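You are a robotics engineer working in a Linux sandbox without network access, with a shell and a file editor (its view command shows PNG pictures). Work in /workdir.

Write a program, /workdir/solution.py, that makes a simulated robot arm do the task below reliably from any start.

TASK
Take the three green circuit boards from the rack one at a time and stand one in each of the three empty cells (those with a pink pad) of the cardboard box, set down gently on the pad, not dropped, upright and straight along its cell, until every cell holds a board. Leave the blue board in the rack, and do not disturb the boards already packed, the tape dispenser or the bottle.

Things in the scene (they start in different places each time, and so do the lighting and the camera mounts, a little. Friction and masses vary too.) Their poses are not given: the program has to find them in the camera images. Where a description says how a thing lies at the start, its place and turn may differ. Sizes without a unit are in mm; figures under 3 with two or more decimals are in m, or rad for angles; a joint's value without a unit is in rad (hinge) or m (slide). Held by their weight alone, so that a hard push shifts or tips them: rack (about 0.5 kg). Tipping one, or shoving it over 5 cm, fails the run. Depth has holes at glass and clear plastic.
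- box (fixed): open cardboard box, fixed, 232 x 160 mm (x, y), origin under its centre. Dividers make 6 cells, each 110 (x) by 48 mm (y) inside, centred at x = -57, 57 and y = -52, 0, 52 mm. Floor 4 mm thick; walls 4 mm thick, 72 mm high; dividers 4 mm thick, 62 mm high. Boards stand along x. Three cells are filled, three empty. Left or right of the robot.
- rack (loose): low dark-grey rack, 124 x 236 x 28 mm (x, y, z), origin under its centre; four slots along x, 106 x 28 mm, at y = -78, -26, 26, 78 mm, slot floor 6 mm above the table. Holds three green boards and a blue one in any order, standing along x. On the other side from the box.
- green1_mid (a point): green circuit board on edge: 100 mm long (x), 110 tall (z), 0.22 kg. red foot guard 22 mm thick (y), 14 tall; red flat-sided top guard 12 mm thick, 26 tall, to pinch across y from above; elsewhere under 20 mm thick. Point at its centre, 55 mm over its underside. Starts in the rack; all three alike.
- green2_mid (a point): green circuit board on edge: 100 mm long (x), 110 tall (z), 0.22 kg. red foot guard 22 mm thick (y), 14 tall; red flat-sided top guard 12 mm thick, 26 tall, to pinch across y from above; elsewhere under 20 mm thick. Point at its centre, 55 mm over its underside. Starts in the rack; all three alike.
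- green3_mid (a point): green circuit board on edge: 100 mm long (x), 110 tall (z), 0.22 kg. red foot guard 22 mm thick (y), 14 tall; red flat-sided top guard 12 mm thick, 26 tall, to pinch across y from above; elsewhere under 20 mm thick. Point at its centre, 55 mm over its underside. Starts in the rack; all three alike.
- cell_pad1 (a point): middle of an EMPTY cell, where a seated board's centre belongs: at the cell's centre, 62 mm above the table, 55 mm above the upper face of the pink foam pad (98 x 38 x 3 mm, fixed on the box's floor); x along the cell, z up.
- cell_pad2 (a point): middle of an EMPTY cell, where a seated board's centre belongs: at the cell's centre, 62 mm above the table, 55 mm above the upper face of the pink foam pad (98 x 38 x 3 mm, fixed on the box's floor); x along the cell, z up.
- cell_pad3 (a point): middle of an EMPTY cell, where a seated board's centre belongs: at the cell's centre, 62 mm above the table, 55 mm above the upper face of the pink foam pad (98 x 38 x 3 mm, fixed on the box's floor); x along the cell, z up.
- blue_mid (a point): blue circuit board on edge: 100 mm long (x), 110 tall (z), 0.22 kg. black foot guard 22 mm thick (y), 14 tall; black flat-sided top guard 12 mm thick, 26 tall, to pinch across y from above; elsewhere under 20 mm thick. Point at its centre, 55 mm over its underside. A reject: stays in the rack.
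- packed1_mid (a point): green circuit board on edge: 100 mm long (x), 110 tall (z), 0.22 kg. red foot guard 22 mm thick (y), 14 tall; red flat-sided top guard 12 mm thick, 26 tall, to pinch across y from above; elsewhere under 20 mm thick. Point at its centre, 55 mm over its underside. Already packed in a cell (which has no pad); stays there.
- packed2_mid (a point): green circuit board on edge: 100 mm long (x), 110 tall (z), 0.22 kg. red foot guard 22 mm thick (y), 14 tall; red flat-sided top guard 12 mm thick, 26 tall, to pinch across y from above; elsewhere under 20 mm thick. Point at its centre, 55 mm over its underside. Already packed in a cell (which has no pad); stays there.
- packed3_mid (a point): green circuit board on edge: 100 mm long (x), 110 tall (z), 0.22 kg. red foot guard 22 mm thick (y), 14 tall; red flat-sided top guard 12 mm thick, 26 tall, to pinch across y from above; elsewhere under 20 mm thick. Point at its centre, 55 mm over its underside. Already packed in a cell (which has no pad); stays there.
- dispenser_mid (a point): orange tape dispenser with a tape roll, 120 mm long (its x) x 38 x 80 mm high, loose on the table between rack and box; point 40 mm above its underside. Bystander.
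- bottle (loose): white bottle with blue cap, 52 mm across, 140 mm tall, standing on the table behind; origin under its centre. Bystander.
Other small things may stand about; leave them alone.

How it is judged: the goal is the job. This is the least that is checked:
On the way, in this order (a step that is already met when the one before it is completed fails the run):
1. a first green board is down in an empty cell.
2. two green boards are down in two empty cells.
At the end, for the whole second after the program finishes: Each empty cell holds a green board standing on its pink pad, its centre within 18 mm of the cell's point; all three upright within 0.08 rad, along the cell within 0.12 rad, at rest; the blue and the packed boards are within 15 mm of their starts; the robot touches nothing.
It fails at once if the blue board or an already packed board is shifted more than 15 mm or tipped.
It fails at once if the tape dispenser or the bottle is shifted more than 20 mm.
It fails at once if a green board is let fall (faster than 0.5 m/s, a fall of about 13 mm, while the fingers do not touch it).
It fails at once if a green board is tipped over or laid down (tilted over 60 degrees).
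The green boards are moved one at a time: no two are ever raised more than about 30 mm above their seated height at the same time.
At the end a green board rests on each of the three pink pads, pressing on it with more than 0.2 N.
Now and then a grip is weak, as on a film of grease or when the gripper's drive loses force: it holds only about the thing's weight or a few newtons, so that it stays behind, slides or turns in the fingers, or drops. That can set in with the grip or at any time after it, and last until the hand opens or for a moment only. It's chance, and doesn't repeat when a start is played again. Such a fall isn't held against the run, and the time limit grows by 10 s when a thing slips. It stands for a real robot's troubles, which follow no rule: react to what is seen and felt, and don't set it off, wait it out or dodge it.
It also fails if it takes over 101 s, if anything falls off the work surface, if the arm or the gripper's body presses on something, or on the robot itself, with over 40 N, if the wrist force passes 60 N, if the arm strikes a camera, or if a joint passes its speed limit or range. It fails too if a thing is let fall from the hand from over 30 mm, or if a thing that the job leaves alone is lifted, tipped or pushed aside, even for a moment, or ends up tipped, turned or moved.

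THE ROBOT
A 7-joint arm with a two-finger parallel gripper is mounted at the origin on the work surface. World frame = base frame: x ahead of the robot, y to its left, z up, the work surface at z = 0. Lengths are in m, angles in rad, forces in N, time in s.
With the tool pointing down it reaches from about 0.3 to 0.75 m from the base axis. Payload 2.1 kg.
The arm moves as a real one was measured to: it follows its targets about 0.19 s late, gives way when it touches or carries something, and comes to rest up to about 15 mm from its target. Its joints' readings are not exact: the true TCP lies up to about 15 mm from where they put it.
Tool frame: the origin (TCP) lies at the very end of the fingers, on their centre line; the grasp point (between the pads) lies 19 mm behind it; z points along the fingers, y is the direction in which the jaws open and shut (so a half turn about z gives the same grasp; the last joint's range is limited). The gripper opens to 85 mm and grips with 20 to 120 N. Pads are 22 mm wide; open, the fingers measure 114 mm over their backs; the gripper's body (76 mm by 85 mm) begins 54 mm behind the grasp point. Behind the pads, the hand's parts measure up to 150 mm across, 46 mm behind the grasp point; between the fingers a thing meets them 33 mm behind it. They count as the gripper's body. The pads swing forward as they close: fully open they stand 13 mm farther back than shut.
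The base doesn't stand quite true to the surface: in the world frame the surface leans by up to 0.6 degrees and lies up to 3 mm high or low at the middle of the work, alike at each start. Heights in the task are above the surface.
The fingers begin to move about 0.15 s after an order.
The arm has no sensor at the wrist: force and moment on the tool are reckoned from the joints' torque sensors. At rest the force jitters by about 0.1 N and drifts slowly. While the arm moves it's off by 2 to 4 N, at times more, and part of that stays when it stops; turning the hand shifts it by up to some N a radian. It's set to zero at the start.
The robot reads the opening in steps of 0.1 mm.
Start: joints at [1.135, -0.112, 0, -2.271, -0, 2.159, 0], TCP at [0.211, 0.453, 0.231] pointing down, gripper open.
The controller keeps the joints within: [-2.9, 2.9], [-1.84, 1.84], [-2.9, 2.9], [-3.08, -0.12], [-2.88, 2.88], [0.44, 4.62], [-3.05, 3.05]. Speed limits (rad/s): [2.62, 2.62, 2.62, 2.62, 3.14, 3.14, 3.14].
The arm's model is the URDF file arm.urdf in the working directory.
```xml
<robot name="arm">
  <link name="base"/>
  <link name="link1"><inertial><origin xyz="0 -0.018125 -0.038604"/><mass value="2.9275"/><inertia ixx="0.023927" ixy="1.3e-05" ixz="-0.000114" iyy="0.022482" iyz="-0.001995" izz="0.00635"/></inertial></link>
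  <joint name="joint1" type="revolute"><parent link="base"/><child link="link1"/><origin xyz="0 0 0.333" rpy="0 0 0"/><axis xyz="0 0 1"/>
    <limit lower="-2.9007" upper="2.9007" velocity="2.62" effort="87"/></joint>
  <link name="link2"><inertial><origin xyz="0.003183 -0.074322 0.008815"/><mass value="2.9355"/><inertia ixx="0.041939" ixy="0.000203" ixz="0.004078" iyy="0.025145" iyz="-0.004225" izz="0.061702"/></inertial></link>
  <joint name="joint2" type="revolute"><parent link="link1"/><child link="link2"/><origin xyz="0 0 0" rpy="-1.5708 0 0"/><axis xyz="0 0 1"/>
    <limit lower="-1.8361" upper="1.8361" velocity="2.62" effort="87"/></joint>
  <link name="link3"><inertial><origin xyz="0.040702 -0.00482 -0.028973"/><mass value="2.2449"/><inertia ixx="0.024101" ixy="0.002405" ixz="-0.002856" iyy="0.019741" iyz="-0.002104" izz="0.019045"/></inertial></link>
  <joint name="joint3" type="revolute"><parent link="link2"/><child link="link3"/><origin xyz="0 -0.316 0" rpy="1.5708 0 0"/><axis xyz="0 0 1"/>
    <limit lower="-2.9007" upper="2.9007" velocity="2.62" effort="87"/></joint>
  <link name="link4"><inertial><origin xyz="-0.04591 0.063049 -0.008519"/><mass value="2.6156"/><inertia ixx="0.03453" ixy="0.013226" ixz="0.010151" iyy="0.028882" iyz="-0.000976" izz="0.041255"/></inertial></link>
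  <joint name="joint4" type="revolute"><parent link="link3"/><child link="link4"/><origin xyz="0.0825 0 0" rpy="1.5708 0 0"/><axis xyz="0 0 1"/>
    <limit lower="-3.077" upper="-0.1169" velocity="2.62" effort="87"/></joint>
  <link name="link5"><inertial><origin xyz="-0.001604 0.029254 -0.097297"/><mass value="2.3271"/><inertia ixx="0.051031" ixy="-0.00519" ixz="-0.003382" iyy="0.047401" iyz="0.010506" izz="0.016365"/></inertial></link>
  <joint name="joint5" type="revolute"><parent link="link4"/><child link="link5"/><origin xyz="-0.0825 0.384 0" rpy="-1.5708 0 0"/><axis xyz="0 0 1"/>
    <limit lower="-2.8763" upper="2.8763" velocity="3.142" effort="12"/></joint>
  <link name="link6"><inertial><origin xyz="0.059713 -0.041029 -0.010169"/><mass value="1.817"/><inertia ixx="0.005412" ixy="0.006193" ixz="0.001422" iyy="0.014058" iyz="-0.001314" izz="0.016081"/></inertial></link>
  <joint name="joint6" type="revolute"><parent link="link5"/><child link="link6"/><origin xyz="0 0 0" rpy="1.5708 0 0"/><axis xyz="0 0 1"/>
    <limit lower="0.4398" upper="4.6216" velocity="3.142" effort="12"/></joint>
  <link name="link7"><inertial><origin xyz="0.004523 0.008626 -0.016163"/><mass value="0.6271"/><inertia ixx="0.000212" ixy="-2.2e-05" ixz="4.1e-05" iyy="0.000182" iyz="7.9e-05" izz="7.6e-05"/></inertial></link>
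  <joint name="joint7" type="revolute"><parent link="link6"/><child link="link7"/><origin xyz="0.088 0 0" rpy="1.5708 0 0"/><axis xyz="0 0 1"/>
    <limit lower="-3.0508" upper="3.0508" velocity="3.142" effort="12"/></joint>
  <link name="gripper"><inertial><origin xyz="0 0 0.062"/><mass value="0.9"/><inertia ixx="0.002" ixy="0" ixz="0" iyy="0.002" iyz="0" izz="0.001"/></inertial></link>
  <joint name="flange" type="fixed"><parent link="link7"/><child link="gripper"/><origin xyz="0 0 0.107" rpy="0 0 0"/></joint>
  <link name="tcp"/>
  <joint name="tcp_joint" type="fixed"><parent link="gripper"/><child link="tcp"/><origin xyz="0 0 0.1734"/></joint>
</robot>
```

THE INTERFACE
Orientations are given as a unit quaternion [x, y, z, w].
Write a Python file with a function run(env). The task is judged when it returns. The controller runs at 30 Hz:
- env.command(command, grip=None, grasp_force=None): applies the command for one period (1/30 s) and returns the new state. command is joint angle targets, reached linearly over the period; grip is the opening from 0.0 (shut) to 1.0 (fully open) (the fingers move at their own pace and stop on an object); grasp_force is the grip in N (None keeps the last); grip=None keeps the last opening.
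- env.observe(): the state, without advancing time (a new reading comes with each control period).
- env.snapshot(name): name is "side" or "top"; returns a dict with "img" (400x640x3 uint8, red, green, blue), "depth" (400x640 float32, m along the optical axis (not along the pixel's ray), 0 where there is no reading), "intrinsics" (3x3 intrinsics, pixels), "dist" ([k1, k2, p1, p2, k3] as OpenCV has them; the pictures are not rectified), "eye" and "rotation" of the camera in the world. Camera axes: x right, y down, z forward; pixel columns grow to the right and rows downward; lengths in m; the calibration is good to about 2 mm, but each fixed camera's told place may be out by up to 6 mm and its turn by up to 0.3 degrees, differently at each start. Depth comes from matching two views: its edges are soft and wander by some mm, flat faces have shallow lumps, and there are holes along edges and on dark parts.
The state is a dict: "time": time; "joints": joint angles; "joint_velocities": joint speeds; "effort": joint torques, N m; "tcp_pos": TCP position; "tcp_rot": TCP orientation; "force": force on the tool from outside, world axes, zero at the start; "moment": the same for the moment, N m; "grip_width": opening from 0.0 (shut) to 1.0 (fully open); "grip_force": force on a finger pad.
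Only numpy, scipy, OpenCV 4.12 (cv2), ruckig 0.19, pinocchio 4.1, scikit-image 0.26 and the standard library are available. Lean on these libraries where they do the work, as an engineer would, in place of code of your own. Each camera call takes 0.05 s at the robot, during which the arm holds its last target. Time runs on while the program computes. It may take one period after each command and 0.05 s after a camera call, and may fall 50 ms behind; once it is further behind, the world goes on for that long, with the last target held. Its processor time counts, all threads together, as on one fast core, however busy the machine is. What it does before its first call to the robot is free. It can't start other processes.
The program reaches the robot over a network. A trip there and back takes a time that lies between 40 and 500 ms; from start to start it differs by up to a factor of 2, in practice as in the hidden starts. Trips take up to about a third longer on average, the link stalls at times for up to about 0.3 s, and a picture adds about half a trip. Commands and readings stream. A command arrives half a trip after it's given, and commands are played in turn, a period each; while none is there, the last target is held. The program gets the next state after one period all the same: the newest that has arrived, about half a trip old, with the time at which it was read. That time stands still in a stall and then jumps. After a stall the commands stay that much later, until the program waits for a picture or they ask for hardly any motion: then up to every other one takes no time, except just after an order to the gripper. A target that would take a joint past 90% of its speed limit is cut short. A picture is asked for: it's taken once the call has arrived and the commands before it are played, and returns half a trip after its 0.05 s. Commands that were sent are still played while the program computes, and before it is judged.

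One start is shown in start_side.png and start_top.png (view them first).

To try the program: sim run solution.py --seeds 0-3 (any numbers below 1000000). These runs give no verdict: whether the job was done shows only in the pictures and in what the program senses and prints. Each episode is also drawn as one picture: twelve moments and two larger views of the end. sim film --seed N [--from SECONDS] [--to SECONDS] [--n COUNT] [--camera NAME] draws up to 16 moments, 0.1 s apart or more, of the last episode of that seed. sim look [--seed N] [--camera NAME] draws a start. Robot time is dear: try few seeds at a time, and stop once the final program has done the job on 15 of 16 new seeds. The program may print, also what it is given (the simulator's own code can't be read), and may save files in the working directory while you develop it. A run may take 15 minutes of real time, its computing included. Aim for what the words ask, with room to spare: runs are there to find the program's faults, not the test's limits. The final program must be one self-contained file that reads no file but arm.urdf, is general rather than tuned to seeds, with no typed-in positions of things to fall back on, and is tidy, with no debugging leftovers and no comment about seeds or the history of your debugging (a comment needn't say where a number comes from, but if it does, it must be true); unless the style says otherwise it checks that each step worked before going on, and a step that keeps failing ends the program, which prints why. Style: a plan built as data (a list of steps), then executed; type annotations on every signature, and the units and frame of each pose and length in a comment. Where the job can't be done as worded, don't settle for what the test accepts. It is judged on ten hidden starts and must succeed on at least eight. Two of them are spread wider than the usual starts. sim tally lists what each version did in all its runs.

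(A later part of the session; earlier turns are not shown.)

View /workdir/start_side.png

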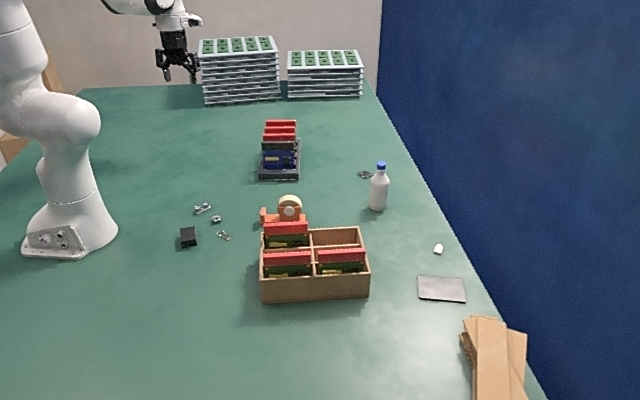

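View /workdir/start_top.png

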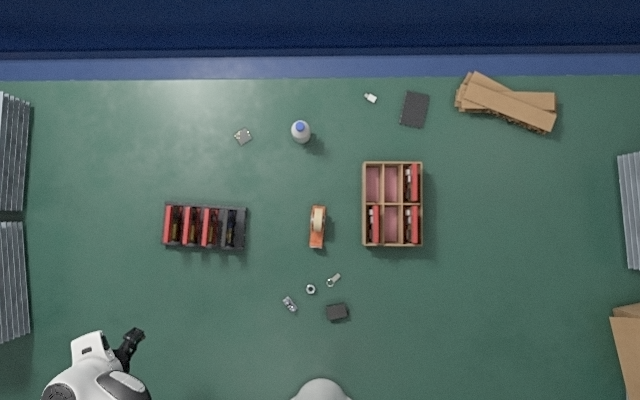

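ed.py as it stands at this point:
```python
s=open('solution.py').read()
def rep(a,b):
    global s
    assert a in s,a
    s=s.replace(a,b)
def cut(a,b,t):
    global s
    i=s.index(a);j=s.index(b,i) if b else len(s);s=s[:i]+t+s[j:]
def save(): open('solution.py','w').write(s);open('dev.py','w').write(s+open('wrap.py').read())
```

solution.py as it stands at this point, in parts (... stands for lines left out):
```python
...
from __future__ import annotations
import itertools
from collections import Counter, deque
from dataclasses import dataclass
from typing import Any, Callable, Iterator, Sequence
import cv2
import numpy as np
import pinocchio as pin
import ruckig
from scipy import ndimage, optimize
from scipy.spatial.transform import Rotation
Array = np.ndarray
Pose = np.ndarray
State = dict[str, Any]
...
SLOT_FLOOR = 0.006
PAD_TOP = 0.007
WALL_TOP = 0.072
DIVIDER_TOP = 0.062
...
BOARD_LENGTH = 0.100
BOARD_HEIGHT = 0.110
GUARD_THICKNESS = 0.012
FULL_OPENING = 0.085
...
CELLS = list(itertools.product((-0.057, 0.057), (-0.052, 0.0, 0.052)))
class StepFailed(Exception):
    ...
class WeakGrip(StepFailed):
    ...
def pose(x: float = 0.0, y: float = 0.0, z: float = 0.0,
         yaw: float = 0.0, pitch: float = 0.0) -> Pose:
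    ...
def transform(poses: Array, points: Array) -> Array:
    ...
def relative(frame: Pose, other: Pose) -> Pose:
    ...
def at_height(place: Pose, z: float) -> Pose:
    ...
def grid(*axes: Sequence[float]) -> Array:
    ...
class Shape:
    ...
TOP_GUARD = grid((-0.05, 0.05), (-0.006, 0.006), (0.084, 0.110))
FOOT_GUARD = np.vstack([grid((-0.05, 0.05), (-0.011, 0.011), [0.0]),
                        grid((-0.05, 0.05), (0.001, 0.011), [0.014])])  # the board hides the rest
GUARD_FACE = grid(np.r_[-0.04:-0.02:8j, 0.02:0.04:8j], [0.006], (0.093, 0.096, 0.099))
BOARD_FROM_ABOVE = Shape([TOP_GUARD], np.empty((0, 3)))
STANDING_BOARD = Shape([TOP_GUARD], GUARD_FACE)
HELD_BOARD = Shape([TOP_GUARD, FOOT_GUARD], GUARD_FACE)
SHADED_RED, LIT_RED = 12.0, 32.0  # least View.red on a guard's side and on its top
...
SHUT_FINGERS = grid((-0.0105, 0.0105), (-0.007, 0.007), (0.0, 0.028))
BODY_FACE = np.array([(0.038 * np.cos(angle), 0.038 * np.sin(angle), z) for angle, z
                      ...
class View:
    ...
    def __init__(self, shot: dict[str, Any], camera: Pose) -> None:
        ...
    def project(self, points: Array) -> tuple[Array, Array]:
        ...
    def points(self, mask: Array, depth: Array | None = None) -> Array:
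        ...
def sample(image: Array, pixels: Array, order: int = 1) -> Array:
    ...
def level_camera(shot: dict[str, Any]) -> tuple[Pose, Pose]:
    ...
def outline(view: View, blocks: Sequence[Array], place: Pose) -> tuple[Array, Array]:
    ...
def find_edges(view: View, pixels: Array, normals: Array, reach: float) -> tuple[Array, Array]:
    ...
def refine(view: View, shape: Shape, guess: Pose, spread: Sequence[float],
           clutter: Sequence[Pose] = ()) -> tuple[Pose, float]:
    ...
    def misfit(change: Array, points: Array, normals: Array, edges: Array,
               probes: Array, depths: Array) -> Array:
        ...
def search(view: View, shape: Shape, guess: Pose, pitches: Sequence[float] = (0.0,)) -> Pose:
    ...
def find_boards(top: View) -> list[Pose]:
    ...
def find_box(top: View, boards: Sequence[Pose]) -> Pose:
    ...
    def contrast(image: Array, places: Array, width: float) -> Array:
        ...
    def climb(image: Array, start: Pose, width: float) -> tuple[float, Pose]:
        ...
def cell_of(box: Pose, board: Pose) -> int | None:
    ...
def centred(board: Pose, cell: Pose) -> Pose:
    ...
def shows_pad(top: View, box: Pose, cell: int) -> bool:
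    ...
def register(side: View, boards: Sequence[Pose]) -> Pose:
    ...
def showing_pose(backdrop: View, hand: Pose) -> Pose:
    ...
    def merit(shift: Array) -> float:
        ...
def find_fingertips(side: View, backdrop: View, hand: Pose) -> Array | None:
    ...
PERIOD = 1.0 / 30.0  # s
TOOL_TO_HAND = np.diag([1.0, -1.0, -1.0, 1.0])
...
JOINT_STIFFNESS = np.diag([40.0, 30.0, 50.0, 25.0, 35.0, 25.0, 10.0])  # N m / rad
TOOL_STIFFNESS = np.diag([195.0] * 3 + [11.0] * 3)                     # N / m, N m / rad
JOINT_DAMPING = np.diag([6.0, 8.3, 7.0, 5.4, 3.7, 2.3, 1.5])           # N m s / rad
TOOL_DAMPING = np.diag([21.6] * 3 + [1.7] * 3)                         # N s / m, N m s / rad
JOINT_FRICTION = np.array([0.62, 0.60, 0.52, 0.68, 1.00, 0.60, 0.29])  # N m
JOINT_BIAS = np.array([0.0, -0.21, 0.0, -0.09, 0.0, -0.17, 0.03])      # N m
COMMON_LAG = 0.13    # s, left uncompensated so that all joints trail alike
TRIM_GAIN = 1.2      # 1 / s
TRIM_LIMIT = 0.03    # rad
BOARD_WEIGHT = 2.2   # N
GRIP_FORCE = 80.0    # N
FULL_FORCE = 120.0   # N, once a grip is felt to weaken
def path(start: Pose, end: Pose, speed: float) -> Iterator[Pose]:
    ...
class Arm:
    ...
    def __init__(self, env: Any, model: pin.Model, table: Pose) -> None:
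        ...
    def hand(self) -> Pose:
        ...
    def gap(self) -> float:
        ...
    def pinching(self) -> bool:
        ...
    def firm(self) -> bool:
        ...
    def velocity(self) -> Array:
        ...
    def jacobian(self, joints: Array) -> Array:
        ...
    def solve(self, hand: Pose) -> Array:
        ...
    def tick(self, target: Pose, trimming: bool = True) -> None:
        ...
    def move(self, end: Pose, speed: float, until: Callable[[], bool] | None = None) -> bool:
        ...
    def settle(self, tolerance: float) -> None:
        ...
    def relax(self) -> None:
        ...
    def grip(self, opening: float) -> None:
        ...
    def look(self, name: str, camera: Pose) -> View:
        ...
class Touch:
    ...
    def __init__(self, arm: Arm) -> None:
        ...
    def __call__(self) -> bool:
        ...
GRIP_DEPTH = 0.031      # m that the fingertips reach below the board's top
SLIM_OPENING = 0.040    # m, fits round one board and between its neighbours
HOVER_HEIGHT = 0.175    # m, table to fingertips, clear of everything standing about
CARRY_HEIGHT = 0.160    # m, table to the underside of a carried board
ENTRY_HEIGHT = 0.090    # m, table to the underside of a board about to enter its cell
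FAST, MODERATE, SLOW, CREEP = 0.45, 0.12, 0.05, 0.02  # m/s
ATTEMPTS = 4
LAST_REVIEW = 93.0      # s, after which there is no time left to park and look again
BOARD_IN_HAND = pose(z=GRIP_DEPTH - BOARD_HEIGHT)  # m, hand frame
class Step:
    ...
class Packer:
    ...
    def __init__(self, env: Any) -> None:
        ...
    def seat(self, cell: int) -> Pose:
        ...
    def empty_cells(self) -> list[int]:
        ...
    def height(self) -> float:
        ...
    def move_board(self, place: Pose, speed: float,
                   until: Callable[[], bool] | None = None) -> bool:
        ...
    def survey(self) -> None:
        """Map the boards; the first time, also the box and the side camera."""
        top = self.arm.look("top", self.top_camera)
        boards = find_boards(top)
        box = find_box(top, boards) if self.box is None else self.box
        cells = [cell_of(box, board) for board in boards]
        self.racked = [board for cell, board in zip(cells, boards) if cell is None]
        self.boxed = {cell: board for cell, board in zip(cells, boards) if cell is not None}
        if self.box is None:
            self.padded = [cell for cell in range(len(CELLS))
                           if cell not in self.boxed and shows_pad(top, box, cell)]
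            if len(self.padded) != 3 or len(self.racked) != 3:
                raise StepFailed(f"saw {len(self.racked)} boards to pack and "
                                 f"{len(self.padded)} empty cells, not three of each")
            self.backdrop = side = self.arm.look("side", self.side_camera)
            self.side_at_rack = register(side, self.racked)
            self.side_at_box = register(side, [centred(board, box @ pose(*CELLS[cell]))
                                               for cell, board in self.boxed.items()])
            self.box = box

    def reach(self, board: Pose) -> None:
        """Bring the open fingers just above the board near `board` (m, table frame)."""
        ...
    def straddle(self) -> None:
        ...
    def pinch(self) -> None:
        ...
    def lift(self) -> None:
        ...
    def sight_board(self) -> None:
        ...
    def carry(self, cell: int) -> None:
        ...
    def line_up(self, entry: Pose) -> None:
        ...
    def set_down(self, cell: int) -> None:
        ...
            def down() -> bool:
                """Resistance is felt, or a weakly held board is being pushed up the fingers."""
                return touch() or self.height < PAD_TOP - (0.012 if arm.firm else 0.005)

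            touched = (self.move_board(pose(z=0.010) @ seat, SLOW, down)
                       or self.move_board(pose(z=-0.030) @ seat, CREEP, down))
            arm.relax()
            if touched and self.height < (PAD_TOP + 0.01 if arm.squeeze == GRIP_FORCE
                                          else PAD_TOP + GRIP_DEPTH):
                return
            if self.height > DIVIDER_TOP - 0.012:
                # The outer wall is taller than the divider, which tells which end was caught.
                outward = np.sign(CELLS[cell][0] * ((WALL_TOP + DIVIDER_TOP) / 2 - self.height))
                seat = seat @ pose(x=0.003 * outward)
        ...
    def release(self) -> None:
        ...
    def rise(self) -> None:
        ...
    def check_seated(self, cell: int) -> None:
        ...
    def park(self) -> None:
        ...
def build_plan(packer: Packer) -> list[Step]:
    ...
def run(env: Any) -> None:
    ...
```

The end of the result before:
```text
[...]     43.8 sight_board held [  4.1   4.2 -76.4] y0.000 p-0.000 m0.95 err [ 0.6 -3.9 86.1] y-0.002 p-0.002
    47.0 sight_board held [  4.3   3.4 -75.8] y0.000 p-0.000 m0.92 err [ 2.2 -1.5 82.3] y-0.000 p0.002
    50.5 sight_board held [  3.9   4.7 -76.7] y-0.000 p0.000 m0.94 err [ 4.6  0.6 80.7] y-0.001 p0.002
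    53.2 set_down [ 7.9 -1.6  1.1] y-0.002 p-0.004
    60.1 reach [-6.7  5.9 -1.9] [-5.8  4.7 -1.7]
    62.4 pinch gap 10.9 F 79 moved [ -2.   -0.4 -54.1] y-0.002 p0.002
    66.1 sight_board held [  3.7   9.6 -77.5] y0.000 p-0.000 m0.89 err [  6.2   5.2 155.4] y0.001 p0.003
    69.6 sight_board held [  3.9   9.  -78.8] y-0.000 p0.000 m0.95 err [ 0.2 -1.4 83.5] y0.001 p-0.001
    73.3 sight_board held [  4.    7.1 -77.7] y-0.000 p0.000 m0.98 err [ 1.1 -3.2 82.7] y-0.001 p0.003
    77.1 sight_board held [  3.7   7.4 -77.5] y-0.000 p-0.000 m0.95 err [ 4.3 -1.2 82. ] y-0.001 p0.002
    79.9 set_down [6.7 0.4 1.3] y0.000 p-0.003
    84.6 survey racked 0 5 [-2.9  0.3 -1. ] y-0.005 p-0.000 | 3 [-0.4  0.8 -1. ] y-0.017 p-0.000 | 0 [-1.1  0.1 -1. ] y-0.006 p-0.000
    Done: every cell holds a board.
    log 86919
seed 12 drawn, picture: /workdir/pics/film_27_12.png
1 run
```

```bash
cd /workdir; python - <<'E'
from ed import *
rep("x=0.003 * outward","x=0.004 * outward")
rep('''        self.racked = [board for cell''','''        missing = sorted(set(self.boxed) - set(cells))
        self.racked = [board for cell''')
rep('''            self.box = box
''','''            self.box = box
        elif missing:
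            raise StepFailed(f"no board stands upright in cells {missing} any more")
''')
save()
E
awk 'length>100{print FNR": "length}' solution.py; sed -n '85,150p;300,345p;500,800p' solution.py
```

```text


@dataclass(frozen=True)
class Shape:
    """The red parts of a board as a camera on its +y side sees them; m, board frame."""
    blocks: list[Array]  # corners of convex blocks with a visible outline
    face: Array          # points well inside a flat face, for reading depth


TOP_GUARD = grid((-0.05, 0.05), (-0.006, 0.006), (0.084, 0.110))
FOOT_GUARD = np.vstack([grid((-0.05, 0.05), (-0.011, 0.011), [0.0]),
                        grid((-0.05, 0.05), (0.001, 0.011), [0.014])])  # the board hides the rest
GUARD_FACE = grid(np.r_[-0.04:-0.02:8j, 0.02:0.04:8j], [0.006], (0.093, 0.096, 0.099))
BOARD_FROM_ABOVE = Shape([TOP_GUARD], np.empty((0, 3)))
STANDING_BOARD = Shape([TOP_GUARD], GUARD_FACE)
HELD_BOARD = Shape([TOP_GUARD, FOOT_GUARD], GUARD_FACE)
SHADED_RED, LIT_RED = 12.0, 32.0  # least View.red on a guard's side and on its top
# Corners of the two shut fingertips and points on the gripper's round body; m, hand frame.
SHUT_FINGERS = grid((-0.0105, 0.0105), (-0.007, 0.007), (0.0, 0.028))
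BODY_FACE = np.array([(0.038 * np.cos(angle), 0.038 * np.sin(angle), z) for angle, z
                      in grid(np.linspace(-0.35, 0.35, 7), np.linspace(0.122, 0.152, 9))])


# ---------------------------------------------------------------- vision

class View:
    """One picture, with its camera's pose (m, table frame)."""

    def __init__(self, shot: dict[str, Any], camera: Pose) -> None:
        self.camera = camera
        self.intrinsics, self.dist, self.depth = shot["intrinsics"], shot["dist"], shot["depth"]
        # Haze and exposure are evened out: the darkest parts go to 0, the work surface to 110.
        image = shot["img"] - np.percentile(shot["img"][::2, ::2], 0.3).astype(np.float32)
        r, g, b = cv2.split(image * 110.0 / max(float(np.median(image[120:330:4, 150:450:4])), 1.0))
        self.red = r - g - np.maximum(g - b, 0.0)
        self.brightest = np.maximum(np.maximum(r, g), b)
        self.light = 0.3 * r + 0.6 * g + 0.1 * b

    def project(self, points: Array) -> tuple[Array, Array]:
        """Pixels (px) and depths along the optical axis (m) of points (m, table frame)."""
        local = (points - self.camera[:3, 3]) @ self.camera[:3, :3]
        pixels, _ = cv2.projectPoints(local.reshape(-1, 3), np.zeros(3), np.zeros(3),
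                                      self.intrinsics, self.dist)
        return pixels.reshape(*points.shape[:-1], 2), local[..., 2]

    def points(self, mask: Array, depth: Array | None = None) -> Array:
        """Points (m, table frame) of the masked pixels, at the measured or given depth (m)."""
        if not mask.any():
            return np.empty((0, 3))
        pixels = np.ascontiguousarray(np.argwhere(mask)[:, None, ::-1], dtype=float)
        flat = cv2.undistortPoints(pixels, self.intrinsics, self.dist)[:, 0]
        ranges = (self.depth if depth is None else depth)[mask]
        return transform(self.camera, np.c_[flat, np.ones(len(flat))] * ranges[:, None])


def sample(image: Array, pixels: Array, order: int = 1) -> Array:
    """Image values at pixels (..., 2; px), zero outside the picture."""
    return ndimage.map_coordinates(image, [pixels[..., 1], pixels[..., 0]], order=order)


def level_camera(shot: dict[str, Any]) -> tuple[Pose, Pose]:
    """Fit the work surface: the camera's pose (table frame) and the table's (base frame)."""
    told = pose(*shot["eye"])
    told[:3, :3] = Rotation.from_quat(shot["rotation"]).as_matrix()
    sparse = np.zeros(shot["depth"].shape, bool)
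    sparse[::3, ::3] = True
                            grid(along, (-0.026, 0.026), [DIVIDER_TOP])])
    crosswise = np.vstack([grid((-0.114, 0.114), across, [WALL_TOP]),
                           grid([0.0], across, [DIVIDER_TOP])])
    rim = np.vstack([lengthwise, crosswise])  # m, box frame
    normals = np.repeat([[0.0, 1.0, 0.0], [1.0, 0.0, 0.0]], [len(lengthwise), len(crosswise)], 0)
    thin = cv2.morphologyEx(top.light, cv2.MORPH_TOPHAT, np.ones((5, 5), np.uint8)) > 15.0
    cardboard = cv2.GaussianBlur((thin & (top.red < LIT_RED)).astype(np.float32), (0, 0), 1.5)

    def contrast(image: Array, places: Array, width: float) -> Array:
        probes = np.vstack([rim, rim + width * normals, rim - width * normals])
        on, left, right = np.split(sample(image, top.project(transform(places, probes))[0]), 3, -1)
        return (on - (left + right) / 2).mean(axis=-1)

    def climb(image: Array, start: Pose, width: float) -> tuple[float, Pose]:
        fit = optimize.minimize(
            lambda v: -contrast(image, start @ pose(v[0], v[1], 0.0, 10 * v[2]), width),
            np.zeros(3), method="Nelder-Mead",
            options={"initial_simplex": np.eye(4, 3) * width / 3, "xatol": 1e-4, "fatol": 1.0})
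        return -fit.fun, start @ pose(fit.x[0], fit.x[1], 0.0, 10 * fit.x[2])

    if not boards:
        raise StepFailed("no green board is in view")
    starts = np.array([at_height(board, 0.0) @ pose(-x, -y) for board in boards for x, y in CELLS])
    likely = starts[np.argsort(-contrast(cardboard, starts, 0.016))[:4]]
    score, box = max((climb(cardboard, start, 0.016) for start in likely), key=lambda c: c[0])
    if score < 0.2:
        raise StepFailed("the box was not found")
    return climb(cv2.GaussianBlur(top.light, (0, 0), 0.6), box, 0.005)[1]


def cell_of(box: Pose, board: Pose) -> int | None:
    """Index of the cell that a board stands upright in, if any; both poses in the table frame."""
    inside = (np.abs(relative(box, board)[:2, 3] - CELLS) < [0.015, 0.018]).all(axis=1)
    return int(inside.argmax()) if inside.any() else None


def centred(board: Pose, cell: Pose) -> Pose:
    """A board's pose drawn towards its cell's by up to the 2 mm of its noise (table frame)."""
    return board @ pose(*np.clip(relative(board, cell)[:2, 3], -0.002, 0.002))


def shows_pad(top: View, box: Pose, cell: int) -> bool:
    """Whether a pink pad is visible on the floor of a cell; `box` is in the table frame."""
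    probes = grid(np.linspace(-0.04, 0.04, 9), np.linspace(-0.015, 0.015, 7), [PAD_TOP])
    pixels, depths = top.project(transform(box @ pose(*CELLS[cell]), probes))
    pink = sample(top.red, pixels) > SHADED_RED
            rows = np.vstack([self.jacobian(joints), np.eye(7)[2]])
            joints += np.linalg.solve(rows.T @ rows + 1e-4 * np.eye(7), rows.T @ error)
        return np.clip(joints, self.model.lowerPositionLimit + 0.1,
                       self.model.upperPositionLimit - 0.1)

    def tick(self, target: Pose, trimming: bool = True) -> None:
        """Command a hand pose (table frame) for one period; notices the loss of a load."""
        before, joints = self.joints + self.trim, self.solve(target)
        rate = (joints - self.joints) / PERIOD
        self.target, self.joints = target, joints
        self.recent.append((target[:3, 3], self.joints))
        if trimming and len(self.recent) == self.recent.maxlen:
            # Comparing with the nearest recent target keeps the arm's lag out of the error.
            positions = np.array([position for position, _ in self.recent])
            if np.linalg.norm(positions[-1] - positions[0]) < 0.07:
                nearest = np.linalg.norm(positions[:-8] - self.hand[:3, 3], axis=1).argmin()
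                error = self.recent[nearest][1] - self.state["joints"]
                self.trim = np.clip(self.trim + TRIM_GAIN * PERIOD * error,
                                    -TRIM_LIMIT, TRIM_LIMIT)
        self.sliding = np.clip(self.sliding + (self.joints + self.trim - before) / 0.0015, -1, 1)
        jacobian = self.jacobian(self.joints)
        torque = (JOINT_FRICTION * self.sliding + JOINT_BIAS + self.load * jacobian[2]
                  + (JOINT_DAMPING + jacobian.T @ TOOL_DAMPING @ jacobian) @ rate)
        lead = np.linalg.solve(JOINT_STIFFNESS + jacobian.T @ TOOL_STIFFNESS @ jacobian, torque)
        self.state = self.env.command(self.joints + self.trim + lead - COMMON_LAG * rate,
                                      self.opening / FULL_OPENING, self.squeeze)
        if self.load and not self.firm:
            self.squeeze = FULL_FORCE
        if self.load and not self.pinching:
            self.load = 0.0
            raise StepFailed("the board slipped out of the fingers")

    def move(self, end: Pose, speed: float, until: Callable[[], bool] | None = None) -> bool:
        """Go straight to a pose (table frame) at `speed` (m/s); True if `until` cut it short."""
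        for target in path(self.target, end, speed):
            self.tick(target)
            if until is not None and until():
                return True
        return False

    def settle(self, tolerance: float) -> None:
        """Give the hand time to come to rest within `tolerance` (m) of its target."""
        for count in range(50):
            self.tick(self.target)
            error = np.linalg.norm(self.hand[:3, 3] - self.target[:3, 3])
            if count > 7 and error < tolerance and np.linalg.norm(self.velocity) < 0.005:
                return
        if error > 0.03:
            raise StepFailed(f"the hand stopped {error * 1000:.0f} mm from its target")

    def relax(self) -> None:
        """Take the present pose as the target, so that the arm stops pushing."""
        self.target = self.hand
        self.joints = self.solve(self.target)
        self.trim = self.state["joints"] - self.joints
        self.sliding = np.zeros(7)
        self.recent.clear()

    def grip(self, opening: float) -> None:
        """Move the fingers to `opening` (m) and wait until they have stopped."""
        self.opening, self.squeeze, start = opening, GRIP_FORCE, self.gap
        gap, since = start, self.state["time"]
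        for _ in range(60):
            self.tick(self.target, trimming=False)
            if abs(self.gap - gap) > 0.0003:
                gap, since = self.gap, self.state["time"]
            answered = abs(gap - start) > 0.003 or abs(gap - opening) < 0.003
            if answered and self.state["time"] - since > 0.15:
                return

    def look(self, name: str, camera: Pose) -> View:
        """Take a picture with the camera of that name, whose pose (table frame) is given."""
        shot = self.env.snapshot(name)
        self.state = self.env.observe()
        return View(shot, camera)


class Touch:
    """Tells when a descending hand has met something: pushed up and no longer sinking."""

    def __init__(self, arm: Arm) -> None:
        self.arm = arm
        self.forces = deque([arm.state["force"][2]] * 30, maxlen=60)  # N, upward

    def __call__(self) -> bool:
        self.forces.append(self.arm.state["force"][2])
        push = min(self.forces[-1], self.forces[-3]) - np.median(self.forces)  # N
        behind = self.arm.hand[2, 3] - self.arm.target[2, 3]  # m
        stalled = self.arm.velocity[2] > -0.005
        return push > 8.0 or (stalled and behind > 0.008 and push > 2.0)


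# ---------------------------------------------------------------- the job

GRIP_DEPTH = 0.031      # m that the fingertips reach below the board's top
SLIM_OPENING = 0.040    # m, fits round one board and between its neighbours
HOVER_HEIGHT = 0.175    # m, table to fingertips, clear of everything standing about
CARRY_HEIGHT = 0.160    # m, table to the underside of a carried board
ENTRY_HEIGHT = 0.090    # m, table to the underside of a board about to enter its cell
FAST, MODERATE, SLOW, CREEP = 0.45, 0.12, 0.05, 0.02  # m/s
ATTEMPTS = 4
LAST_REVIEW = 93.0      # s, after which there is no time left to park and look again
BOARD_IN_HAND = pose(z=GRIP_DEPTH - BOARD_HEIGHT)  # m, hand frame


@dataclass(frozen=True)
class Step:
    """One line of the plan: a Packer method and its arguments."""
    name: str
    action: Callable[..., None]
    arguments: tuple[Any, ...] = ()


class Packer:
    """What is known of the scene, and the steps that act on it; each checks its own effect."""

    def __init__(self, env: Any) -> None:
        model = pin.buildModelFromUrdf("arm.urdf")
        self.top_camera, _ = level_camera(env.snapshot("top"))        # m, table frame
        self.side_camera, table = level_camera(env.snapshot("side"))  # m, table frame
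        self.arm = Arm(env, model, table)
        self.home = self.arm.hand           # m, table frame, out of both cameras' way
        self.box: Pose | None = None        # m, table frame
        self.side_at_rack = self.side_at_box = self.side_camera  # registered there, table frame
        self.racked: list[Pose] = []        # green boards not in a cell, m, table frame
        self.boxed: dict[int, Pose] = {}    # boards by cell, m, table frame
        self.padded: list[int] = []         # the cells to be filled
        self.backdrop: View | None = None   # side view without the arm
        self.tips: list[Array] = []         # sightings of the true TCP, m, reported hand frame
        self.grasp = self.home              # reported hand pose to pinch at, m, table frame
        self.held = BOARD_IN_HAND           # true board, m, in the reported hand frame

    def seat(self, cell: int) -> Pose:
        """Pose (m, table frame) of a board standing on the pad of a cell."""
        return self.box @ pose(*CELLS[cell], PAD_TOP)

    @property
    def empty_cells(self) -> list[int]:
        """The cells that still lack a board."""
        return [cell for cell in self.padded if cell not in self.boxed]

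    @property
    def height(self) -> float:
        """Height of the held board's underside (m, table frame)."""
        return (self.arm.hand @ self.held)[2, 3]

    def move_board(self, place: Pose, speed: float,
                   until: Callable[[], bool] | None = None) -> bool:
        """Like Arm.move, but `place` (m, table frame) is the pose of the held board."""
        return self.arm.move(place @ np.linalg.inv(self.held), speed, until)

    def survey(self) -> None:
        """Map the boards; the first time, also the box and the side camera."""
        top = self.arm.look("top", self.top_camera)
        boards = find_boards(top)
        box = find_box(top, boards) if self.box is None else self.box
        cells = [cell_of(box, board) for board in boards]
        missing = sorted(set(self.boxed) - set(cells))
        self.racked = [board for cell, board in zip(cells, boards) if cell is None]
        self.boxed = {cell: board for cell, board in zip(cells, boards) if cell is not None}
        if self.box is None:
            self.padded = [cell for cell in range(len(CELLS))
                           if cell not in self.boxed and shows_pad(top, box, cell)]
            if len(self.padded) != 3 or len(self.racked) != 3:
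                raise StepFailed(f"saw {len(self.racked)} boards to pack and "
                                 f"{len(self.padded)} empty cells, not three of each")
            self.backdrop = side = self.arm.look("side", self.side_camera)
            self.side_at_rack = register(side, self.racked)
            self.side_at_box = register(side, [centred(board, box @ pose(*CELLS[cell]))
                                               for cell, board in self.boxed.items()])
            self.box = box
        elif missing:
            raise StepFailed(f"no board stands upright in cells {missing} any more")

    def reach(self, board: Pose) -> None:
        """Bring the open fingers just above the board near `board` (m, table frame)."""
        arm = self.arm
        nearby = [seen for seen in find_boards(arm.look("top", self.top_camera))
                  if np.linalg.norm(relative(board, seen)[:2, 3]) < 0.02]
        if not nearby:
            raise StepFailed("the board is not visible where it stood")
        self.racked = [other for other in self.racked if other is not board]
        grasp = nearby[0] @ np.linalg.inv(BOARD_IN_HAND)
        arm.opening = 0.0
        arm.move(showing_pose(self.backdrop, at_height(grasp, HOVER_HEIGHT)), FAST)
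        arm.settle(0.01)
        tips = [find_fingertips(arm.look("side", self.side_at_rack), self.backdrop, arm.hand)
                for _ in range(2 if self.tips else 3)]
        self.tips += [tip for tip in tips if tip is not None]
        if not self.tips:
            raise StepFailed("the fingers are not visible to the side camera")
        true_hand = pose(*np.median(self.tips[-4:], axis=0))  # m, reported hand frame
        self.held = true_hand @ BOARD_IN_HAND
        self.grasp = grasp @ np.linalg.inv(true_hand)
        arm.opening = SLIM_OPENING
        arm.move(pose(z=GRIP_DEPTH + 0.02) @ self.grasp, MODERATE)
        arm.settle(0.003)

    def straddle(self) -> None:
        """Lower the open fingers either side of the top guard."""
        arm = self.arm
        blocked = arm.move(self.grasp, SLOW, Touch(arm))
        if not blocked:
            arm.settle(0.003)
        if blocked or arm.hand[2, 3] - self.grasp[2, 3] > 0.008:
            arm.relax()
            self.tips.clear()
            raise StepFailed("the fingers met something on the way down")

    def pinch(self) -> None:
        """Shut the fingers on the guard."""
        arm = self.arm
        arm.relax()
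        arm.grip(0.0)
        if not arm.pinching:
            raise StepFailed(f"the fingers shut to {arm.gap * 1000:.1f} mm, not on a guard")
        if not arm.firm:
            raise WeakGrip("the pads hardly press")
        arm.relax()
        arm.load = BOARD_WEIGHT

    def lift(self) -> None:
        """Draw the board clear of everything, but put it back if the grip weakens by its slot."""
        arm, start = self.arm, self.arm.target
        clear = pose(z=CARRY_HEIGHT - SLOT_FLOOR) @ start
        if arm.move(clear, MODERATE, lambda: not arm.firm and arm.hand[2, 3] < start[2, 3] + 0.02):
            arm.move(start, MODERATE)
            arm.settle(0.005)
            if arm.hand[2, 3] < start[2, 3] + 0.015:
                arm.relax()
                raise WeakGrip("the grip went weak")
            arm.move(clear, MODERATE)

    def sight_board(self) -> None:
        """Measure how the board sits in the hand: square, unless it has clearly turned."""
        clutter = self.racked + list(self.boxed.values())
        for _ in range(ATTEMPTS):
            side = self.arm.look("side", self.side_at_box)
            square = self.arm.hand @ pose(*self.held[:3, 3])
            guess = search(side, HELD_BOARD, square, np.linspace(-0.3, 0.3, 13))
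            board, matched = refine(side, HELD_BOARD, guess, (0.01, 0.01, 0.01, 0.0, 0.05), clutter)
            if abs(relative(square, board)[0, 2]) < 0.06 or matched < 0.4:
                board, matched = refine(side, HELD_BOARD, search(side, HELD_BOARD, square),
                                        (0.01, 0.01, 0.01, 0.0, 0.0), clutter)
            if matched > 0.25:
                self.held = relative(self.arm.hand, board)
                return
        raise StepFailed("the held board is not visible to the side camera")

    def carry(self, cell: int) -> None:
        """Bring the board over its cell and see where it really is."""
        self.move_board(at_height(self.seat(cell), CARRY_HEIGHT), FAST)
        self.arm.settle(0.01)
        self.sight_board()

    def line_up(self, entry: Pose) -> None:
        """Servo the held board to `entry` (m, table frame) with the side camera."""
        for _ in range(3):
            self.move_board(entry, MODERATE)
            self.arm.settle(0.002)
            self.sight_board()
            error = relative(entry, self.arm.hand @ self.held)
            if (np.abs(error[:2, 3]) < [0.002, 0.005]).all() and abs(error[0, 2]) < 0.04:
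                return

    def set_down(self, cell: int) -> None:
        """Lower the board until the pad carries it, backing off if it meets a wall first."""
        arm, seat = self.arm, self.seat(cell)
        self.move_board(at_height(seat, CARRY_HEIGHT - 0.025), MODERATE)
        for _ in range(ATTEMPTS):
            self.line_up(at_height(seat, ENTRY_HEIGHT))
            touch = Touch(arm)

            def down() -> bool:
                """Resistance is felt, or a weakly held board is being pushed up the fingers."""
                return touch() or self.height < PAD_TOP - (0.012 if arm.firm else 0.005)

            touched = (self.move_board(pose(z=0.010) @ seat, SLOW, down)
                       or self.move_board(pose(z=-0.030) @ seat, CREEP, down))
            arm.relax()
            if touched and self.height < (PAD_TOP + 0.01 if arm.squeeze == GRIP_FORCE
                                          else PAD_TOP + GRIP_DEPTH):
                return
            if self.height > DIVIDER_TOP - 0.012:
                # The outer wall is taller than the divider, which tells which end was caught.
                outward = np.sign(CELLS[cell][0] * ((WALL_TOP + DIVIDER_TOP) / 2 - self.height))
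                seat = seat @ pose(x=0.004 * outward)
        raise StepFailed("the board does not go down onto its pad")

    def release(self) -> None:
        """Open the fingers just wide enough to free the board."""
        self.arm.load = 0.0
        self.arm.grip(SLIM_OPENING)
        if self.arm.gap < SLIM_OPENING - 0.01:
            raise StepFailed("the fingers did not open")

    def rise(self) -> None:
        """Take the empty hand straight up until it is clear of the boards."""
        arm = self.arm
        if arm.target[2, 3] < HOVER_HEIGHT:
            arm.move(at_height(arm.target, HOVER_HEIGHT), MODERATE)
```

```bash
cd /workdir; rm -f data/r*; sim run solution.py --seeds 100-107
```

```text
seed 100: ran (71.83 s, 0.44 s of it while the program computed)
  peaks (forces smoothed over 0.04 s; joint_speed as a share of its limit): {'wrist_N': 6.2, 'joint_speed': 0.45}
  printed:
    Could not lift the board for cell 4: the grip went weak.
    Done: every cell holds a board.
seed 101: ran (67.91 s, 0.44 s of it while the program computed)
  peaks (forces smoothed over 0.04 s; joint_speed as a share of its limit): {'wrist_N': 4.67, 'joint_speed': 0.46}
  printed:
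    Done: every cell holds a board.
seed 102: ran (69.2 s, 0.43 s of it while the program computed)
  peaks (forces smoothed over 0.04 s; joint_speed as a share of its limit): {'wrist_N': 5.01, 'joint_speed': 0.49}
  printed:
    Done: every cell holds a board.
seed 103: ran (68.18 s, 0.47 s of it while the program computed)
  peaks (forces smoothed over 0.04 s; joint_speed as a share of its limit): {'wrist_N': 7.71, 'joint_speed': 0.51}
  printed:
    Done: every cell holds a board.
seed 104: ran (67.46 s, 0.38 s of it while the program computed)
  peaks (forces smoothed over 0.04 s; joint_speed as a share of its limit): {'wrist_N': 5.39, 'joint_speed': 0.4}
  printed:
    Done: every cell holds a board.
seed 105: ran (67.88 s, 0.38 s of it while the program computed)
  peaks (forces smoothed over 0.04 s; joint_speed as a share of its limit): {'wrist_N': 3.71, 'joint_speed': 0.5}
  printed:
    Done: every cell holds a board.
seed 106: ran (68.63 s, 0.38 s of it while the program computed)
  peaks (forces smoothed over 0.04 s; joint_speed as a share of its limit): {'wrist_N': 6.79, 'joint_speed': 0.45}
  printed:
    Done: every cell holds a board.
seed 107: ran (72.27 s, 0.46 s of it while the program computed)
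  peaks (forces smoothed over 0.04 s; joint_speed as a share of its limit): {'wrist_N': 6.7, 'joint_speed': 0.52}
  printed:
    Could not lift the board for cell 3: the grip went weak.
    Done: every cell holds a board.
seed 100 drawn, picture: /workdir/pics/film_35_100.png
seed 101 drawn, picture: /workdir/pics/film_35_101.png
seed 102 drawn, picture: /workdir/pics/film_35_102.png
seed 103 drawn, picture: /workdir/pics/film_35_103.png
seed 104 drawn, picture: /workdir/pics/film_35_104.png
seed 105 drawn, picture: /workdir/pics/film_35_105.png
seed 106 drawn, picture: /workdir/pics/film_35_106.png
seed 107 drawn, picture: /workdir/pics/film_35_107.png
8 run
```

```bash
cd /workdir; sim run solution.py --seeds 108-115 | grep -v drawn; python - <<'E'
import cv2,glob,numpy as np
for k,f in((100,'a'),(108,'b')):
    T=[]
    for s in range(k,k+8):
        im=cv2.imread(glob.glob(f'pics/film_*_{s}.png')[0])
        T.append(np.hstack([cv2.resize(im[:225,:300],(600,450))[130:400,150:450],im[675:,600:][130:400,150:450],im[675:,:600][110:380,100:500]]))
    cv2.imwrite(f'pics/{f}.png',np.vstack([np.hstack(T[i:i+2]) for i in range(0,8,2)]))
E
sim tally
```

View /workdir/pics/a.png

View /workdir/pics/b.png

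```text
seed 108: ran (65.19 s, 0.43 s of it while the program computed)
  peaks (forces smoothed over 0.04 s; joint_speed as a share of its limit): {'wrist_N': 5.93, 'joint_speed': 0.46}
  printed:
    Done: every cell holds a board.
seed 109: ran (70.63 s, 0.3 s of it while the program computed)
  peaks (forces smoothed over 0.04 s; joint_speed as a share of its limit): {'wrist_N': 5.98, 'joint_speed': 0.47}
  printed:
    Done: every cell holds a board.
seed 110: ran (65.01 s, 0.31 s of it while the program computed)
  peaks (forces smoothed over 0.04 s; joint_speed as a share of its limit): {'wrist_N': 4.67, 'joint_speed': 0.44}
  printed:
    Done: every cell holds a board.
seed 111: ran (70.69 s, 0.38 s of it while the program computed)
  peaks (forces smoothed over 0.04 s; joint_speed as a share of its limit): {'wrist_N': 5.32, 'joint_speed': 0.55}
  printed:
    Could not lift the board for cell 5: the grip went weak.
    Done: every cell holds a board.
seed 112: ran (67.55 s, 0.32 s of it while the program computed)
  peaks (forces smoothed over 0.04 s; joint_speed as a share of its limit): {'wrist_N': 6.31, 'joint_speed': 0.49}
  printed:
    Done: every cell holds a board.
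seed 113: ran (68.2 s, 0.42 s of it while the program computed)
  peaks (forces smoothed over 0.04 s; joint_speed as a share of its limit): {'wrist_N': 5.9, 'joint_speed': 0.57}
  printed:
    Done: every cell holds a board.
seed 114: ran (71.35 s, 0.33 s of it while the program computed)
  peaks (forces smoothed over 0.04 s; joint_speed as a share of its limit): {'wrist_N': 6.84, 'joint_speed': 0.47}
  printed:
    Done: every cell holds a board.
seed 115: ran (70.48 s, 0.53 s of it while the program computed)
  peaks (forces smoothed over 0.04 s; joint_speed as a share of its limit): {'wrist_N': 5.06, 'joint_speed': 0.49}
  printed:
    Could not lift the board for cell 2: the grip went weak.
    Done: every cell holds a board.
8 run
version 1, grab.py: 8 runs, on seeds 0-7; peak wrist force 0 N, highest fall 0 mm, largest shift of a thing to be left alone 0 mm
version 2, ex1.py: 1 runs, on seeds 0; peak wrist force 2 N, highest fall 0 mm, largest shift of a thing to be left alone 0 mm
version 3, ex2.py: 2 runs, on seeds 1-2; peak wrist force 1 N, highest fall 0 mm, largest shift of a thing to be left alone 0 mm
version 4, dev.py: 2 runs, on seeds 0-1; peak wrist force 6 N, highest fall 0 mm, largest shift of a thing to be left alone 6 mm
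version 5, dev.py: 6 runs, on seeds 0,2-6; peak wrist force 15 N, highest fall 0 mm, largest shift of a thing to be left alone 12 mm
version 6, dev.py: 7 runs, on seeds 3,7-12; peak wrist force 7 N, highest fall 0 mm, largest shift of a thing to be left alone 2 mm
version 7, inj.py: 1 runs, on seeds 12; peak wrist force 12 N, highest fall 0 mm, largest shift of a thing to be left alone 0 mm
version 8, solution.py as it stands: 16 runs, on seeds 100-115; peak wrist force 8 N, highest fall 0 mm, largest shift of a thing to be left alone 1 mm
```

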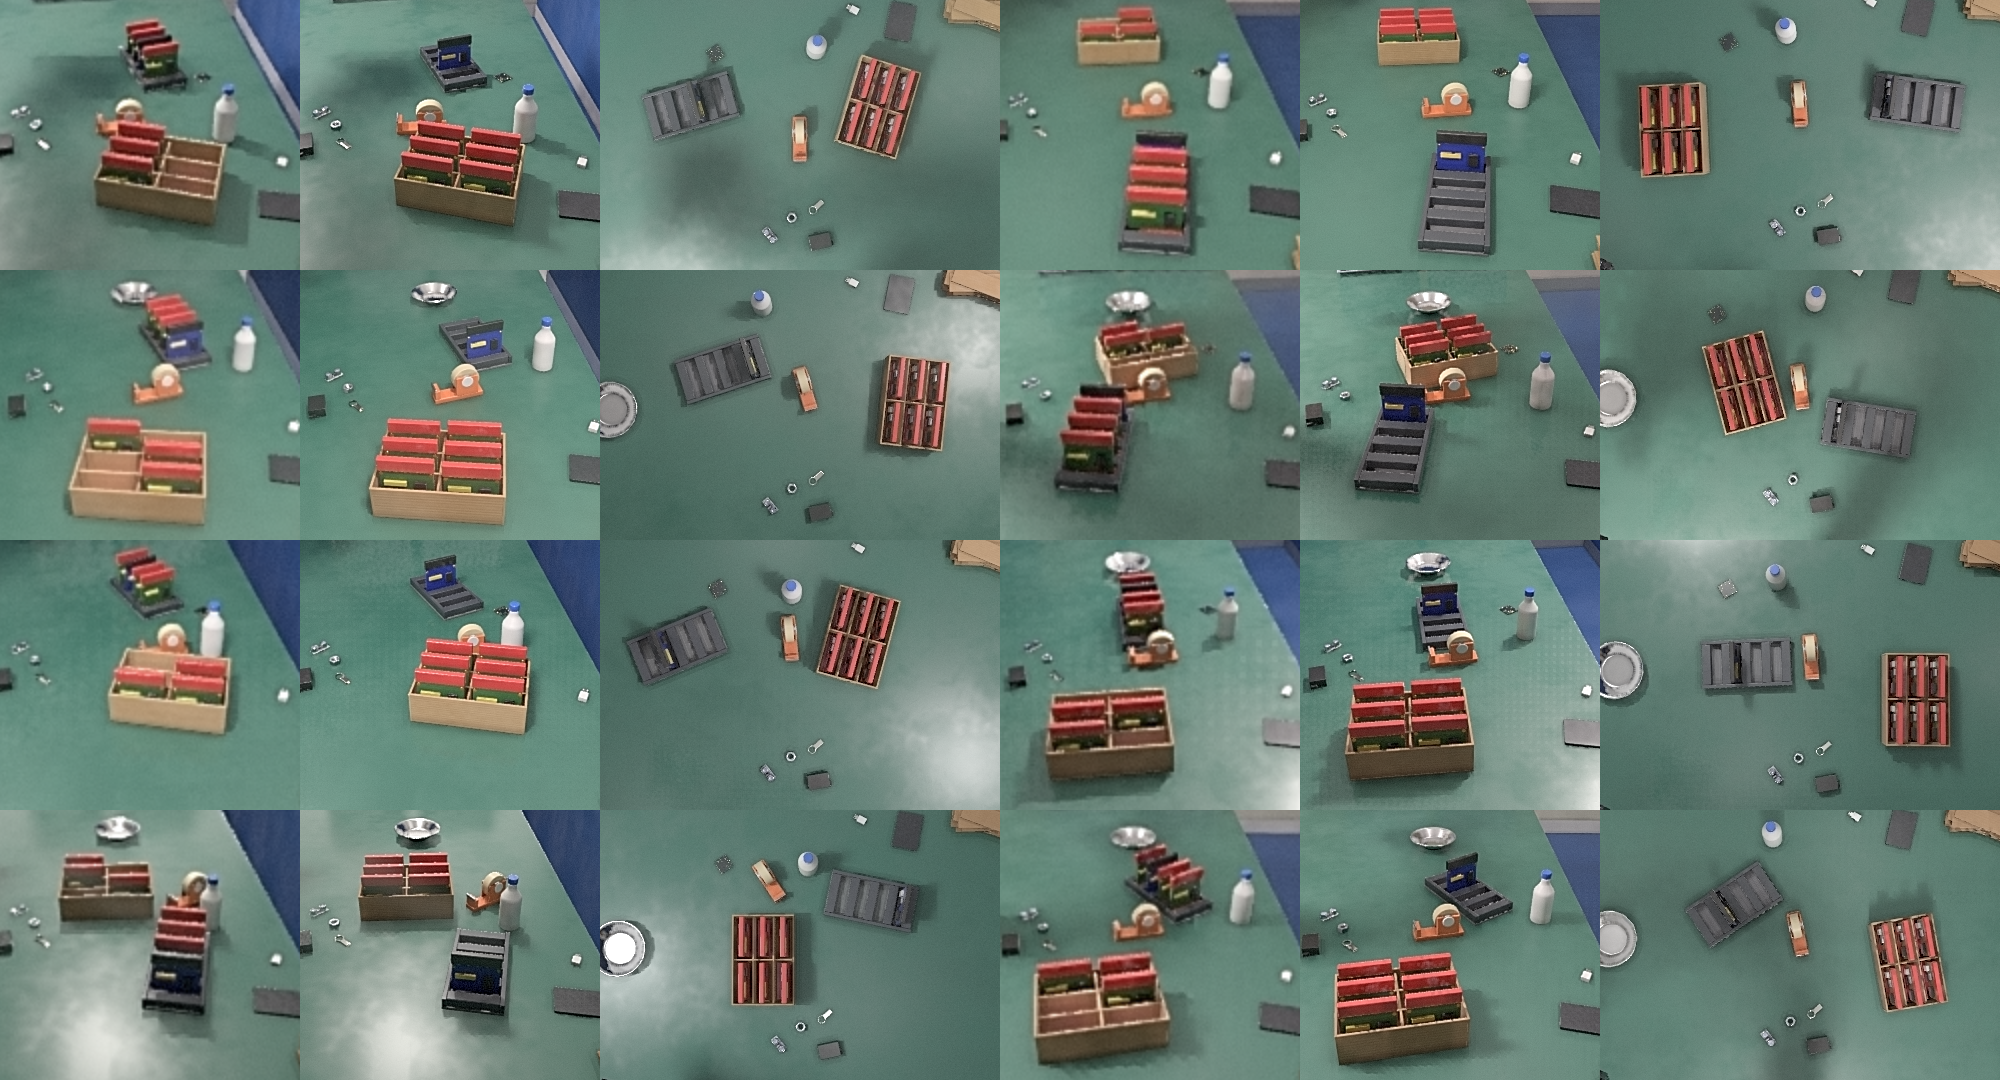

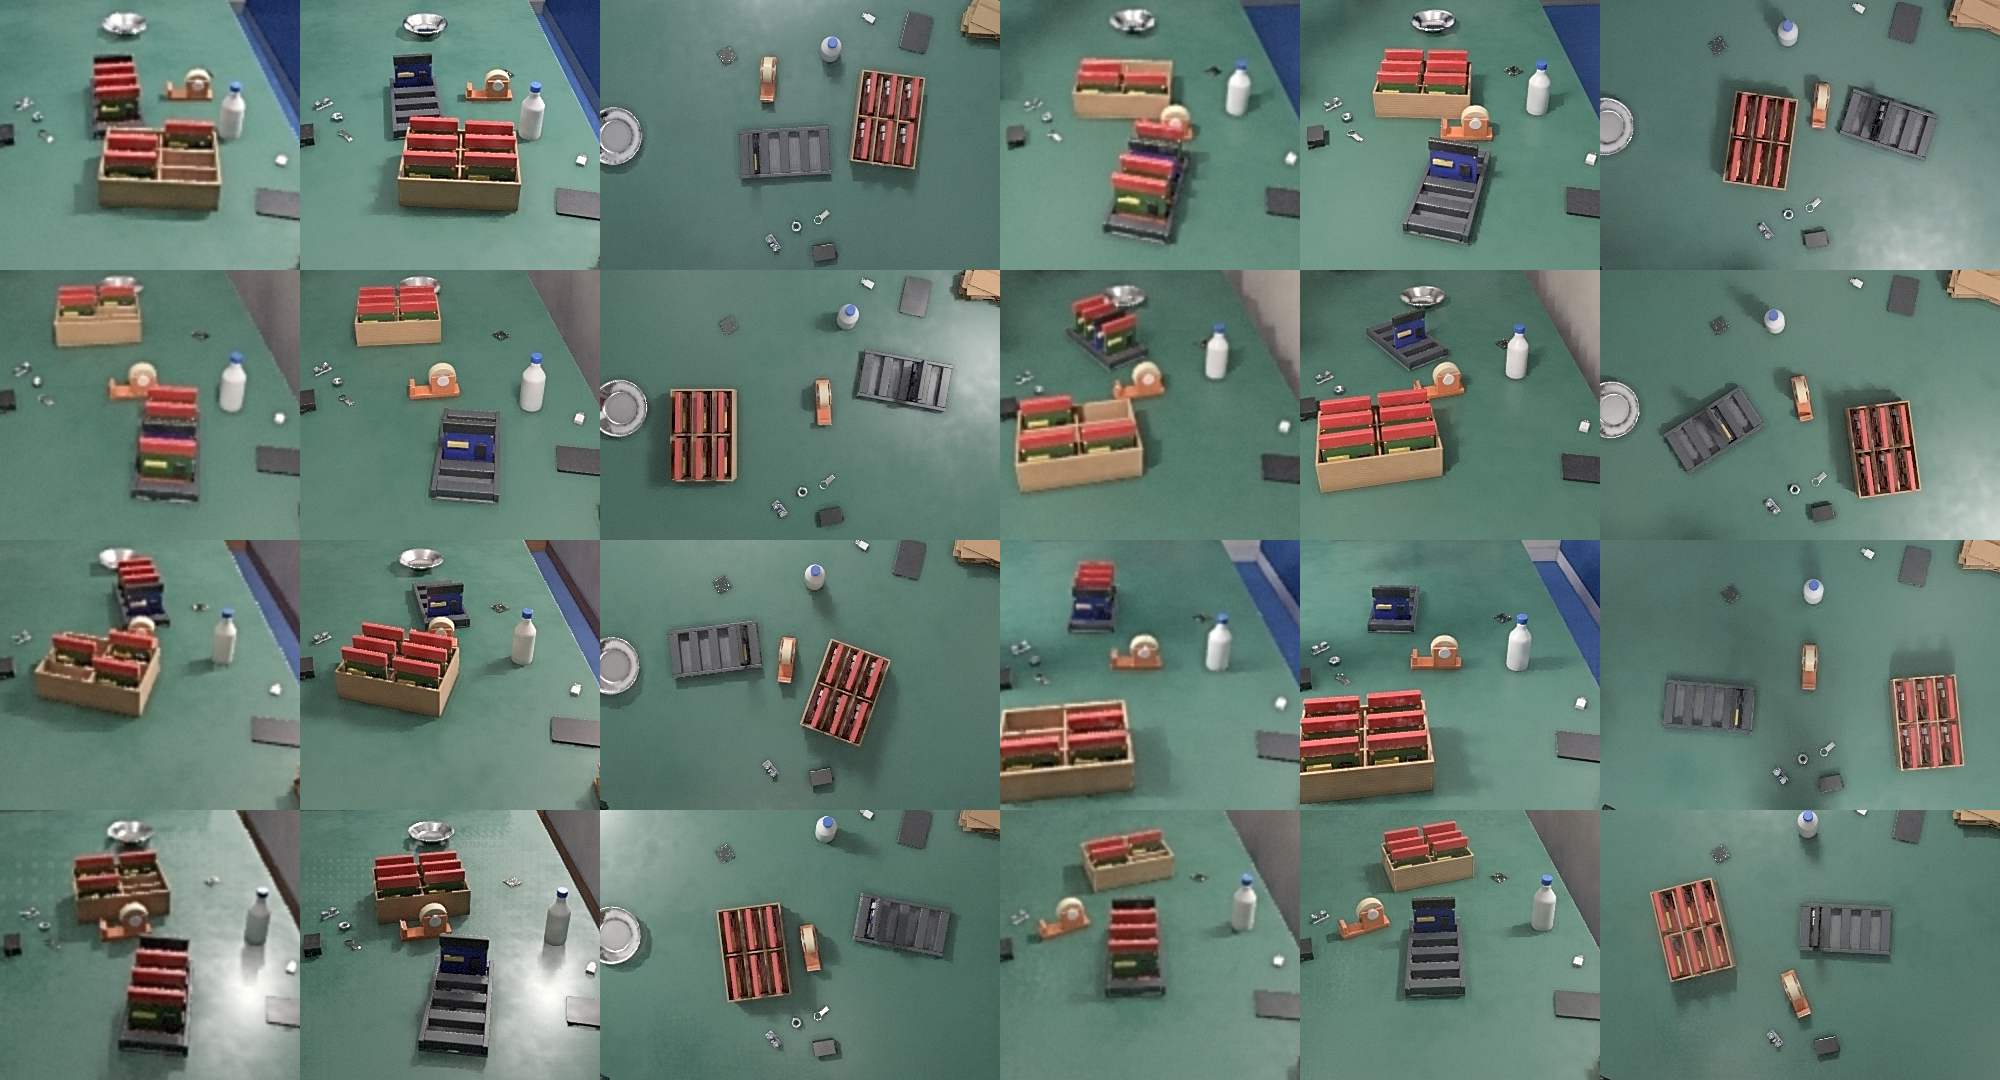

